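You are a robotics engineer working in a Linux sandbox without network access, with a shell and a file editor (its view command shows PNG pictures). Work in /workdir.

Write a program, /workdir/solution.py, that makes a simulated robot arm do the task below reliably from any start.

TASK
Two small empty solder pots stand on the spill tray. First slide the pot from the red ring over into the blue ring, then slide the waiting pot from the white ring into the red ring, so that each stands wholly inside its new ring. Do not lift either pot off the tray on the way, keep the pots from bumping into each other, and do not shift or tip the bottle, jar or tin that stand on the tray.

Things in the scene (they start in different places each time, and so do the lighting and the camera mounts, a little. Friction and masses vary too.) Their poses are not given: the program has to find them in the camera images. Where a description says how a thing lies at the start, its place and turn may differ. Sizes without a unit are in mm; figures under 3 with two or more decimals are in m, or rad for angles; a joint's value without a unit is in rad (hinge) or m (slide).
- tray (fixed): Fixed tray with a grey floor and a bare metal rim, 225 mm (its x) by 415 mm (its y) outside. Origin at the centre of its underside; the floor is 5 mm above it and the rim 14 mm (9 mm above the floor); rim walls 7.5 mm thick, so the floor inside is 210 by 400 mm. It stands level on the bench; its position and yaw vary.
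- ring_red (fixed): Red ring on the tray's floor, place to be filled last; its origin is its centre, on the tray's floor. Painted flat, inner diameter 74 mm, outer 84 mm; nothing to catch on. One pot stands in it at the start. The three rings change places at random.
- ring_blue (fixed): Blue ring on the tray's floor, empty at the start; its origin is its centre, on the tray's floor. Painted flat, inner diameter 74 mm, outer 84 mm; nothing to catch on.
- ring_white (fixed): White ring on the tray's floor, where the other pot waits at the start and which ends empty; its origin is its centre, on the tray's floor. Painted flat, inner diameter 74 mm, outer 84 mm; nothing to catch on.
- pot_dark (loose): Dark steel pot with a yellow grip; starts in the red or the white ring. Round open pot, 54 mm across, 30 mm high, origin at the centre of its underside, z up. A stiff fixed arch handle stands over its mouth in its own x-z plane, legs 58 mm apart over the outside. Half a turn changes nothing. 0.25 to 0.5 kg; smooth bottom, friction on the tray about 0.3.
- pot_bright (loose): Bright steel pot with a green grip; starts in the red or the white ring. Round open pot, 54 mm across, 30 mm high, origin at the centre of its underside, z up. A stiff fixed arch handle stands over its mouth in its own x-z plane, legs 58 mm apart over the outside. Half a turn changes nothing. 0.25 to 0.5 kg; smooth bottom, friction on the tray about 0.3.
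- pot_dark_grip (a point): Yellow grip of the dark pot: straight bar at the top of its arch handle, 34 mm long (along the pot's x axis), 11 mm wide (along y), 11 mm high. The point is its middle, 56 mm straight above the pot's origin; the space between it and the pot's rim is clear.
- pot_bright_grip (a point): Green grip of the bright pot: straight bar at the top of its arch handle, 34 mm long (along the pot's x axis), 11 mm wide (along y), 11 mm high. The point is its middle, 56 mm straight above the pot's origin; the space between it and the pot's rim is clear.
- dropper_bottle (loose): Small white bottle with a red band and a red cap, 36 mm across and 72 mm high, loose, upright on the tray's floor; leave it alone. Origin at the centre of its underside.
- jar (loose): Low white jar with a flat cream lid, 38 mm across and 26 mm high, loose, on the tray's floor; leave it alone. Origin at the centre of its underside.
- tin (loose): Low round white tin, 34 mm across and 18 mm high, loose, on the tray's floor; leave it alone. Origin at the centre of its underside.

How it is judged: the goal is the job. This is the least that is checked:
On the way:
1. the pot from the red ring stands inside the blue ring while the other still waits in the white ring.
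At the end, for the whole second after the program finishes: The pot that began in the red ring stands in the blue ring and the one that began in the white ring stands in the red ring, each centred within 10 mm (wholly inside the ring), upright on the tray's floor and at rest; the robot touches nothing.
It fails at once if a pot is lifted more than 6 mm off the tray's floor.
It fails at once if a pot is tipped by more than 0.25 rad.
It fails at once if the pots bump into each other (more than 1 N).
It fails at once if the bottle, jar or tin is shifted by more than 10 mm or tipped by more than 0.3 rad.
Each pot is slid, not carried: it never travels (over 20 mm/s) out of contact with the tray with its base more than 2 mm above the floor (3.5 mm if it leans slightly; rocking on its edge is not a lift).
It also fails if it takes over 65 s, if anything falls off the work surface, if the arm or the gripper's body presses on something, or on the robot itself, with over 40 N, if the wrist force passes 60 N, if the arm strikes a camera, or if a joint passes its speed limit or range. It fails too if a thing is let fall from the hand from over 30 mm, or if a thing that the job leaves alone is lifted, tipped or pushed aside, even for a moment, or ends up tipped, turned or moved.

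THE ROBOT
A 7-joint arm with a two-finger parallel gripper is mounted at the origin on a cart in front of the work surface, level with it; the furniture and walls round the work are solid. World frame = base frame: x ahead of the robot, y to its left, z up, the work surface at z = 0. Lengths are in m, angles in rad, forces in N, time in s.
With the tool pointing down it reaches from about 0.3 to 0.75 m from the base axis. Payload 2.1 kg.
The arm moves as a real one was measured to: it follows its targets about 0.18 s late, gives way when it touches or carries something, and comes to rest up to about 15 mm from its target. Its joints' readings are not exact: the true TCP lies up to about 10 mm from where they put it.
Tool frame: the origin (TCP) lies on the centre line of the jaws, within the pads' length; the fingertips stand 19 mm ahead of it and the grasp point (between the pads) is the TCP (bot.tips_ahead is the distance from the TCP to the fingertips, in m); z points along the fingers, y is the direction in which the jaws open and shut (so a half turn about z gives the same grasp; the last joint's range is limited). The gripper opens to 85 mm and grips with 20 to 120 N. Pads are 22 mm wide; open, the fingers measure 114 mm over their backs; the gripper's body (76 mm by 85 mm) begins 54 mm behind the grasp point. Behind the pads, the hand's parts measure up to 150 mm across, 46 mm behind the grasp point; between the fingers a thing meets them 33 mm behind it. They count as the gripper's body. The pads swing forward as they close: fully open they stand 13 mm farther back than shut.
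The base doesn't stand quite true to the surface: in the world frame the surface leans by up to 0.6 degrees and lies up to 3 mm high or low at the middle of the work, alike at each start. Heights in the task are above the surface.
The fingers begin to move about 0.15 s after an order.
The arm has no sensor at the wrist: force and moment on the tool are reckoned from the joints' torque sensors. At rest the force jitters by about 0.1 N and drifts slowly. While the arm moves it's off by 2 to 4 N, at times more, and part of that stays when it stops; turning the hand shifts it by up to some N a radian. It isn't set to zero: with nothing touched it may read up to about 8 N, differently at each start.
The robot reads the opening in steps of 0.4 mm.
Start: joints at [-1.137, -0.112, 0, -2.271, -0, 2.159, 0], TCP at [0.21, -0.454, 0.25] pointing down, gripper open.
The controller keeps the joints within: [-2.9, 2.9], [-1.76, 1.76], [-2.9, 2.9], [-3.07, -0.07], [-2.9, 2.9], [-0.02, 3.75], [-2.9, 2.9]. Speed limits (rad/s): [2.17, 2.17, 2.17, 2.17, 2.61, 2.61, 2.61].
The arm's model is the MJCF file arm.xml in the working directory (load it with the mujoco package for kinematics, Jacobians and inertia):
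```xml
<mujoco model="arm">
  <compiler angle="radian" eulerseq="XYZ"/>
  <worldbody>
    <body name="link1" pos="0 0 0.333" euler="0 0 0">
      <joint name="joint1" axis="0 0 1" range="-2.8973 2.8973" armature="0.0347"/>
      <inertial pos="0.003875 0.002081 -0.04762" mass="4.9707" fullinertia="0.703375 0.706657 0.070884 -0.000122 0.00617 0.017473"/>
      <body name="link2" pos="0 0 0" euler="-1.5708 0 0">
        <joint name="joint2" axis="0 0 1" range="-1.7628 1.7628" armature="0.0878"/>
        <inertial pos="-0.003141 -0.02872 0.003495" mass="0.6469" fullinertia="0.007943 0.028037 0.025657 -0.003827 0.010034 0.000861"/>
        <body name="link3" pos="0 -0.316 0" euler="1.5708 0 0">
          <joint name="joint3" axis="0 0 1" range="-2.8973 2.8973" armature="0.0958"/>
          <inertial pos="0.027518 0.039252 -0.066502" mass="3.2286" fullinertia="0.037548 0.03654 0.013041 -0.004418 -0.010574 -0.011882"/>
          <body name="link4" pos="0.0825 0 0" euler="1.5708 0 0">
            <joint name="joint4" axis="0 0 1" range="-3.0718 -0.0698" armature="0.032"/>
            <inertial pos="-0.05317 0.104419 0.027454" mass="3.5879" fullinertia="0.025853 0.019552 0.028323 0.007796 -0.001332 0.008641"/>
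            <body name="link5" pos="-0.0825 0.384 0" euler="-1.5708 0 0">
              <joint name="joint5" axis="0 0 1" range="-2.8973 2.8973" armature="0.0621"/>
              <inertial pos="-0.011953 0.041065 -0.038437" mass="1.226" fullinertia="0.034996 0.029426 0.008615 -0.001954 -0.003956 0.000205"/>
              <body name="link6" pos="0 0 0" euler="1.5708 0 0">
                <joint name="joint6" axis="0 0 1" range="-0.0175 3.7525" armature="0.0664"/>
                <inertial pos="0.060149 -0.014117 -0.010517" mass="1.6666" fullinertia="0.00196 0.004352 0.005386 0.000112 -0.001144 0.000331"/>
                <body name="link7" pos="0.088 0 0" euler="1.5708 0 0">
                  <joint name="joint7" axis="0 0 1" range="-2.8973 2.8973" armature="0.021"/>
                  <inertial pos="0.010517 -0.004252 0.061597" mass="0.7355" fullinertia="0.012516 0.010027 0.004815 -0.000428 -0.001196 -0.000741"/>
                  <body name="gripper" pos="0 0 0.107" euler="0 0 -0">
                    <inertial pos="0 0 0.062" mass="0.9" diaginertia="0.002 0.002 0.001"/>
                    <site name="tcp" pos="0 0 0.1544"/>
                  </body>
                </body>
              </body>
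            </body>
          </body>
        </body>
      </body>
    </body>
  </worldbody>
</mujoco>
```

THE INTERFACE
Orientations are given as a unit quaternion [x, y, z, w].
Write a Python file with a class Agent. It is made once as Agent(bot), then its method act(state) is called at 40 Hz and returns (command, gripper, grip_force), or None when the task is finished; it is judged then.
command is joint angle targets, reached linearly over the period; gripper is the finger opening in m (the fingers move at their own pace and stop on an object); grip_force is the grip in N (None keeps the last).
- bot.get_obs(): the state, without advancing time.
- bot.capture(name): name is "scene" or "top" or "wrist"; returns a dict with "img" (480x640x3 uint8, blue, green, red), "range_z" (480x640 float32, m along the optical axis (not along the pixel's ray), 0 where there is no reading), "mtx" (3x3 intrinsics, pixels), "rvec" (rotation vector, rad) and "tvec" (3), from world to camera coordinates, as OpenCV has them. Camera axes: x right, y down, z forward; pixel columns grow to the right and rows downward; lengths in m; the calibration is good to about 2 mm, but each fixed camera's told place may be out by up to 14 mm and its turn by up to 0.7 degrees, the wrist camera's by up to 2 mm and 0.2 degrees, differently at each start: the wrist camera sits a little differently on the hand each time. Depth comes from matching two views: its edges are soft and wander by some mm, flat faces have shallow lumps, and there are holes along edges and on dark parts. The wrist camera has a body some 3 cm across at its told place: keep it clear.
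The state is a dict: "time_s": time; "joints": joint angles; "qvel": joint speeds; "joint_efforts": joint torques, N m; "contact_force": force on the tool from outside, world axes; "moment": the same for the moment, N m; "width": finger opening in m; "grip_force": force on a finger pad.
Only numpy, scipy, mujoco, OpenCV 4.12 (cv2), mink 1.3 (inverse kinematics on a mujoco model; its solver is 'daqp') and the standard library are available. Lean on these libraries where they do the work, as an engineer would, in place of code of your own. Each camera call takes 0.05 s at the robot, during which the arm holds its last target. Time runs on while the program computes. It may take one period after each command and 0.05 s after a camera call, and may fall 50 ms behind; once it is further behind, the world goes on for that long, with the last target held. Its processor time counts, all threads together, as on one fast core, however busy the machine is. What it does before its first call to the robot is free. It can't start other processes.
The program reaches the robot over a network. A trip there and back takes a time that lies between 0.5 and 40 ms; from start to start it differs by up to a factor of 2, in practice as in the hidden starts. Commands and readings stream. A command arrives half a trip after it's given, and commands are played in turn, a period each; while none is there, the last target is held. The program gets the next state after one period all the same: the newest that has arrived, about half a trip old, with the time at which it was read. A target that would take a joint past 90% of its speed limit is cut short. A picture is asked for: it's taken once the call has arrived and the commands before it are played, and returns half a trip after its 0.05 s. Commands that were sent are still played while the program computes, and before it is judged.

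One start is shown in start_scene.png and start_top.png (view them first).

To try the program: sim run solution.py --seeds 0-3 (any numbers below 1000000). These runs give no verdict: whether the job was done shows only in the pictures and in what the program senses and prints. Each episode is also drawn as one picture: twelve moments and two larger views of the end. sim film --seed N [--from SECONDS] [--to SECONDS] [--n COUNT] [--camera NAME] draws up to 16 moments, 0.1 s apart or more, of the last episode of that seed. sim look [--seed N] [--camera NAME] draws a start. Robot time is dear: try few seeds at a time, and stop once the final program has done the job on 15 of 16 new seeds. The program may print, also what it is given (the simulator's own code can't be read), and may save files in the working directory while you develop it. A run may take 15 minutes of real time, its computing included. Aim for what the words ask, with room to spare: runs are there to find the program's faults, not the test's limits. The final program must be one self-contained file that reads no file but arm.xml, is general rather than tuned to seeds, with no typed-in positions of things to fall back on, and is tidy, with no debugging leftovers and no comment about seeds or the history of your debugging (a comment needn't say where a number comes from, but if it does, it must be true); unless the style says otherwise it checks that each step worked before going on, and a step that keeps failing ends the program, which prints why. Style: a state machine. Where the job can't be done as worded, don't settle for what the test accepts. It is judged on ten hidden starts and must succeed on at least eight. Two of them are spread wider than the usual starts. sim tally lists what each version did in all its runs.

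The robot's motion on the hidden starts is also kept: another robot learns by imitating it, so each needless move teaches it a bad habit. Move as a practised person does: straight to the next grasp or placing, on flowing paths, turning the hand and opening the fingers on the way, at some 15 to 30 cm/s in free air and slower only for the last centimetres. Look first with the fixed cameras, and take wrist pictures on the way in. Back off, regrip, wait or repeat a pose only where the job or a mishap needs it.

View /workdir/start_scene.png

View /workdir/start_top.png

```bash
cd /workdir; ls -la; sim --help; sim run --help; sim look --help; sim film --help; nproc; python -V
```

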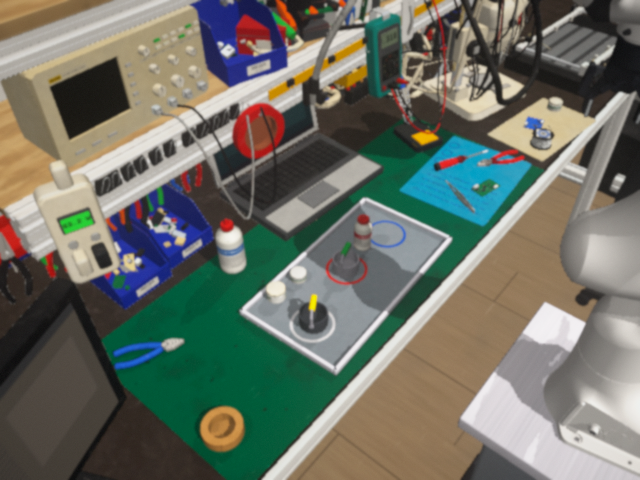

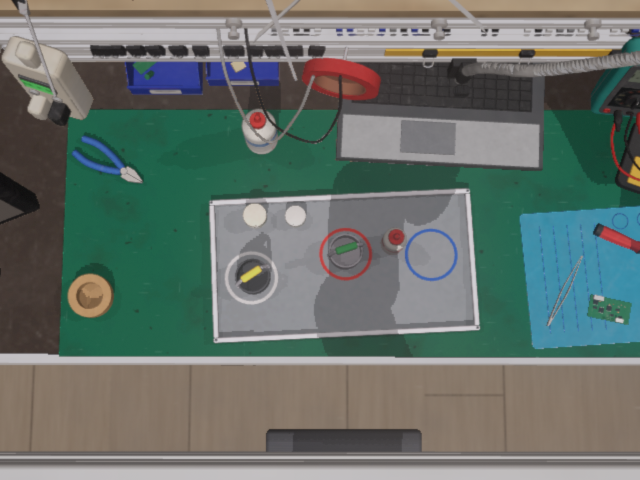

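```text
total 768
drwxr-xr-x  3 agent agent   4096 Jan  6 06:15 .
drwxr-xr-x 23 root  root    4096 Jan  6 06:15 ..
-rw-r--r--  1 agent agent   2535 Jan  1  1970 arm.xml
drwxr-xr-x  2 agent agent   4096 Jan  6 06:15 pics
-rw-r--r--  1 agent agent 466981 Jan  1  1970 start_scene.png
-rw-r--r--  1 agent agent 294933 Jan  1  1970 start_top.png
usage: sim [-h] {run,look,film,tally} ...

positional arguments:
  {run,look,film,tally}

options:
  -h, --help            show this help message and exit
usage: sim run [-h] [--seeds SEEDS] [--film] program

positional arguments:
  program

options:
  -h, --help     show this help message and exit
  --seeds SEEDS
  --film
usage: sim look [-h] [--seed SEED] [--camera CAMERA]

options:
  -h, --help       show this help message and exit
  --seed SEED
  --camera CAMERA
usage: sim film [-h] [--seed SEED] [--from START] [--to STOP] [--n N]
                [--camera CAMERA]

options:
  -h, --help       show this help message and exit
  --seed SEED
  --from START
  --to STOP
  --n N
  --camera CAMERA
4
Python 3.13.15
```

```bash
cd /workdir; mkdir -p data; cat > grab.py <<'E'
import numpy as np, pickle, time, os
class Agent:
    def __init__(s,bot):
        s.bot=bot
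        d={n:bot.capture(n) for n in ("top","scene","wrist")}
        d['obs']=bot.get_obs(); print(d['obs'], bot.tips_ahead, [a for a in dir(bot) if a[0]!='_'])
        k=len(os.listdir('data'))
        pickle.dump(d,open(f'data/g{time.time_ns()}.pkl','wb'))
    def act(s,st): return None
E
sim run grab.py --seeds 0-11; ls data pics; sim tally
```

```text
seed 0: ran (1.47 s)
  peaks (forces smoothed over 0.04 s; joint_speed as a share of its limit): {'wrist_N': 0.06, 'joint_speed': 0.0}
  printed:
    {'time_s': 0.175, 'joints': array([-1.13699991e+00, -1.11975356e-01,  8.23989669e-06, -2.27250299e+00,
            1.94606624e-06,  2.15912241e+00, -1.18873277e-05]), 'qvel': array([-1.00299640e-03,  3.03445922e-04,  6.34986683e-04,  4.42082058e-04,
           -2.39569236e-03,  5.69700200e-05, -1.31234701e-03]), 'joint_efforts': array([ -0.95130028, -27.19725378,  -1.04052227,  24.05507735,
             0.32989818,   2.92055078,   0.04648421]), 'contact_force': array([ 1.65169452,  1.43998846, -2.42211594]), 'moment': array([ 0.21764374, -0.14115028,  0.04621568]), 'grip_force': 0.0, 'width': 0.08532000000000001} 0.019 ['IKError', 'capture', 'get_obs', 'tips_ahead']
seed 1: ran (1.47 s)
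  peaks (forces smoothed over 0.04 s; joint_speed as a share of its limit): {'wrist_N': 0.06, 'joint_speed': 0.0}
  printed:
    {'time_s': 0.175, 'joints': array([-1.13699443e+00, -1.11963177e-01,  1.13044070e-05, -2.27251253e+00,
            3.81187147e-06,  2.15912177e+00, -2.96851022e-06]), 'qvel': array([-0.00164842,  0.00084363,  0.00108764,  0.00123747, -0.00055537,
           -0.00018215, -0.00161261]), 'joint_efforts': array([  0.88196491, -26.38594789,   0.77730404,  22.39295   ,
             0.61969322,   2.30388076,  -0.05020766]), 'contact_force': array([-0.28000375, -2.71135866, -0.73739555]), 'moment': array([-0.00675835,  0.00184778, -0.03567172]), 'grip_force': 0.0, 'width': 0.08532000000000001} 0.019 ['IKError', 'capture', 'get_obs', 'tips_ahead']
seed 2: ran (1.47 s)
  peaks (forces smoothed over 0.04 s; joint_speed as a share of its limit): {'wrist_N': 0.06, 'joint_speed': 0.0}
  printed:
    {'time_s': 0.175, 'joints': array([-1.13700234e+00, -1.11972682e-01,  1.34277893e-05, -2.27251487e+00,
           -3.89086125e-06,  2.15912396e+00,  1.07489808e-05]), 'qvel': array([ 2.07262564e-03,  1.42039747e-03,  2.67670382e-03,  2.35184279e-05,
           -2.49184537e-03,  9.86278223e-04,  5.47993910e-04]), 'joint_efforts': array([ 2.48410495e-01, -2.71338898e+01,  1.81523450e-01,  2.37407696e+01,
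            4.29758638e-01,  2.69793616e+00,  8.77877008e-03]), 'contact_force': array([-0.16888837, -0.31892635, -2.45432672]), 'moment': array([ 0.05668761, -0.18191648,  0.02409289]), 'grip_force': 0.0, 'width': 0.08532000000000001} 0.019 ['IKError', 'capture', 'get_obs', 'tips_ahead']
seed 3: ran (1.47 s)
  peaks (forces smoothed over 0.04 s; joint_speed as a share of its limit): {'wrist_N': 0.06, 'joint_speed': 0.0}
  printed:
    {'time_s': 0.175, 'joints': array([-1.13699288e+00, -1.11972463e-01,  1.13718227e-05, -2.27251343e+00,
           -1.81741687e-06,  2.15911492e+00, -1.84914925e-06]), 'qvel': array([-0.00089643,  0.00081331,  0.00183949,  0.00016855,  0.00254921,
            0.00029633, -0.00397765]), 'joint_efforts': array([ -0.46625802, -25.04249027,  -0.57337693,  21.99899071,
             0.51444543,   2.35683874,   0.05379162]), 'contact_force': array([0.84466071, 0.76779024, 1.59440386]), 'moment': array([-0.00987702, -0.06464593,  0.03860167]), 'grip_force': 0.0, 'width': 0.08532000000000001} 0.019 ['IKError', 'capture', 'get_obs', 'tips_ahead']
seed 4: ran (1.49 s)
  peaks (forces smoothed over 0.04 s; joint_speed as a share of its limit): {'wrist_N': 0.06, 'joint_speed': 0.0}
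  printed:
    {'time_s': 0.1833, 'joints': array([-1.13700691e+00, -1.11985469e-01, -9.04168713e-06, -2.27252088e+00,
            1.49424704e-05,  2.15912074e+00,  5.05996709e-06]), 'qvel': array([ 0.00252552, -0.00035079,  0.00178863, -0.00072231, -0.00049933,
            0.00034558,  0.00304794]), 'joint_efforts': array([  1.74569092, -26.21040308,   1.60240101,  23.11470615,
             1.24344803,   2.65857437,   0.17819051]), 'contact_force': array([-3.34806779, -1.0665887 , -0.61260804]), 'moment': array([-0.17347454,  0.48657623,  0.17226076]), 'grip_force': 0.0, 'width': 0.08532000000000001} 0.019 ['IKError', 'capture', 'get_obs', 'tips_ahead']
seed 5: ran (1.47 s)
  peaks (forces smoothed over 0.04 s; joint_speed as a share of its limit): {'wrist_N': 0.06, 'joint_speed': 0.0}
  printed:
    {'time_s': 0.175, 'joints': array([-1.13699521e+00, -1.11976509e-01, -9.95626968e-07, -2.27250832e+00,
           -4.96454107e-06,  2.15912574e+00,  1.15419917e-05]), 'qvel': array([ 0.00137355, -0.00209892,  0.00118214, -0.00120937,  0.00178425,
           -0.00058629,  0.00364867]), 'joint_efforts': array([  0.7514185 , -25.7857796 ,   0.59953794,  22.09044903,
             0.89757507,   1.93661969,  -0.1095225 ]), 'contact_force': array([-0.32593119, -1.7193053 , -0.54837109]), 'moment': array([-0.6119676 ,  0.15809437, -0.10743118]), 'grip_force': 0.0, 'width': 0.08532000000000001} 0.019 ['IKError', 'capture', 'get_obs', 'tips_ahead']
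seed 6: ran (1.47 s)
  peaks (forces smoothed over 0.04 s; joint_speed as a share of its limit): {'wrist_N': 0.06, 'joint_speed': 0.0}
  printed:
    {'time_s': 0.175, 'joints': array([-1.13700351e+00, -1.11975070e-01, -4.27884808e-07, -2.27251337e+00,
           -4.86873759e-06,  2.15912709e+00,  5.63901074e-06]), 'qvel': array([-3.49562892e-03, -1.38635344e-03, -1.73668353e-04, -1.65590419e-04,
           -2.41469976e-05,  1.02399941e-03, -2.28224187e-03]), 'joint_efforts': array([ 9.57081157e-02, -2.59491768e+01, -1.25425289e-02,  2.34716300e+01,
            2.30403578e-01,  3.07714467e+00, -4.13470519e-01]), 'contact_force': array([-0.07873203,  2.32572383,  0.28839461]), 'moment': array([ 0.35852507,  0.08566913, -0.4026392 ]), 'grip_force': 0.0, 'width': 0.08532000000000001} 0.019 ['IKError', 'capture', 'get_obs', 'tips_ahead']
seed 7: ran (1.47 s)
  peaks (forces smoothed over 0.04 s; joint_speed as a share of its limit): {'wrist_N': 0.06, 'joint_speed': 0.0}
  printed:
    {'time_s': 0.175, 'joints': array([-1.13699161e+00, -1.11964554e-01, -2.20980833e-06, -2.27250806e+00,
           -4.25117486e-06,  2.15913183e+00,  2.37656028e-06]), 'qvel': array([ 0.00364641, -0.00109455, -0.00130094, -0.00099667, -0.00356891,
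           -0.00117783,  0.00249211]), 'joint_efforts': array([  0.28728498, -25.85315065,   0.17960642,  22.09330019,
             0.55687414,   2.14649322,  -0.06348082]), 'contact_force': array([ 0.54286073, -1.62143234, -0.04395569]), 'moment': array([-0.16390038, -0.05820557, -0.08879387]), 'grip_force': 0.0, 'width': 0.08532000000000001} 0.019 ['IKError', 'capture', 'get_obs', 'tips_ahead']
seed 8: ran (1.47 s)
  peaks (forces smoothed over 0.04 s; joint_speed as a share of its limit): {'wrist_N': 0.06, 'joint_speed': 0.0}
  printed:
    {'time_s': 0.1667, 'joints': array([-1.13699728e+00, -1.11967047e-01, -6.70209873e-06, -2.27250766e+00,
            7.07610114e-06,  2.15912193e+00,  1.25927060e-06]), 'qvel': array([ 6.25312101e-04, -1.25723495e-03,  9.94646904e-05,  8.01085761e-04,
           -3.93539025e-03,  1.23907101e-03, -2.01942849e-04]), 'joint_efforts': array([ 5.23467866e-01, -2.51054760e+01,  4.38479309e-01,  2.16956128e+01,
            5.29098728e-01,  2.38360293e+00,  1.69864948e-02]), 'contact_force': array([-0.40155785, -1.09487679,  1.93706164]), 'moment': array([ 0.16344676, -0.05127454,  0.02219803]), 'grip_force': 0.0, 'width': 0.08532000000000001} 0.019 ['IKError', 'capture', 'get_obs', 'tips_ahead']
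seed 9: ran (1.48 s)
  peaks (forces smoothed over 0.04 s; joint_speed as a share of its limit): {'wrist_N': 0.06, 'joint_speed': 0.0}
  printed:
    {'time_s': 0.1833, 'joints': array([-1.13700206e+00, -1.11954881e-01,  9.08749663e-07, -2.27250948e+00,
           -1.23508979e-05,  2.15911839e+00,  6.03975000e-06]), 'qvel': array([ 0.00150531,  0.00125766, -0.00012535,  0.00037702,  0.0011715 ,
           -0.0021649 ,  0.00249104]), 'joint_efforts': array([  0.57247042, -25.94495539,   0.47272147,  22.68158834,
             0.63448232,   2.50202401,   0.06982428]), 'contact_force': array([-0.8448363 , -0.59496789, -0.11951903]), 'moment': array([ 0.00717765, -0.02286646,  0.06974718]), 'grip_force': 0.0, 'width': 0.08532000000000001} 0.019 ['IKError', 'capture', 'get_obs', 'tips_ahead']
seed 10: ran (1.47 s)
  peaks (forces smoothed over 0.04 s; joint_speed as a share of its limit): {'wrist_N': 0.06, 'joint_speed': 0.0}
  printed:
    {'time_s': 0.175, 'joints': array([-1.13699586e+00, -1.11978500e-01, -6.98378985e-06, -2.27251513e+00,
           -4.08619885e-06,  2.15912825e+00,  8.33145594e-06]), 'qvel': array([-0.00010612,  0.00034602,  0.004539  ,  0.00238442, -0.00196281,
           -0.00174836, -0.00168424]), 'joint_efforts': array([ -0.50453088, -24.72984073,  -0.70467691,  22.41673158,
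             0.53449372,   2.57698931,  -0.64555237]), 'contact_force': array([1.26398958, 3.35488502, 1.85986997]), 'moment': array([-0.25496584,  0.470894  , -0.64257868]), 'grip_force': 0.0, 'width': 0.08532000000000001} 0.019 ['IKError', 'capture', 'get_obs', 'tips_ahead']
seed 11: ran (1.47 s)
  peaks (forces smoothed over 0.04 s; joint_speed as a share of its limit): {'wrist_N': 0.06, 'joint_speed': 0.0}
  printed:
    {'time_s': 0.1667, 'joints': array([-1.13701165e+00, -1.11967581e-01,  4.27777916e-06, -2.27250953e+00,
           -9.45696977e-06,  2.15913249e+00, -3.67389633e-06]), 'qvel': array([-0.00083535,  0.00096536,  0.00065062, -0.00051204, -0.00148285,
           -0.00286225,  0.00167846]), 'joint_efforts': array([ 4.16409070e-01, -2.66460754e+01,  3.12388502e-01,  2.39555457e+01,
            6.24044754e-01,  2.90548351e+00,  1.01276439e-02]), 'contact_force': array([-1.2881679 ,  1.43427963, -1.64845949]), 'moment': array([0.04052857, 0.02539955, 0.00728619]), 'grip_force': 0.0, 'width': 0.08532000000000001} 0.019 ['IKError', 'capture', 'get_obs', 'tips_ahead']
12 run
data:
g1799216192389178488.pkl
g1799216192527068028.pkl
g1799216192634321644.pkl
g1799216193101045094.pkl
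g1799216209808753403.pkl
g1799216210327625415.pkl
g1799216210806184769.pkl
g1799216211725550780.pkl
g1799216223817970539.pkl
g1799216225673771280.pkl
g1799216226392206581.pkl
g1799216226828930486.pkl

pics:
version 1, grab.py: 12 runs, on seeds 0-11; peak wrist force 0 N, highest fall 0 mm, largest shift of a thing to be left alone 0 mm
The program as it stands hasn't run.
```

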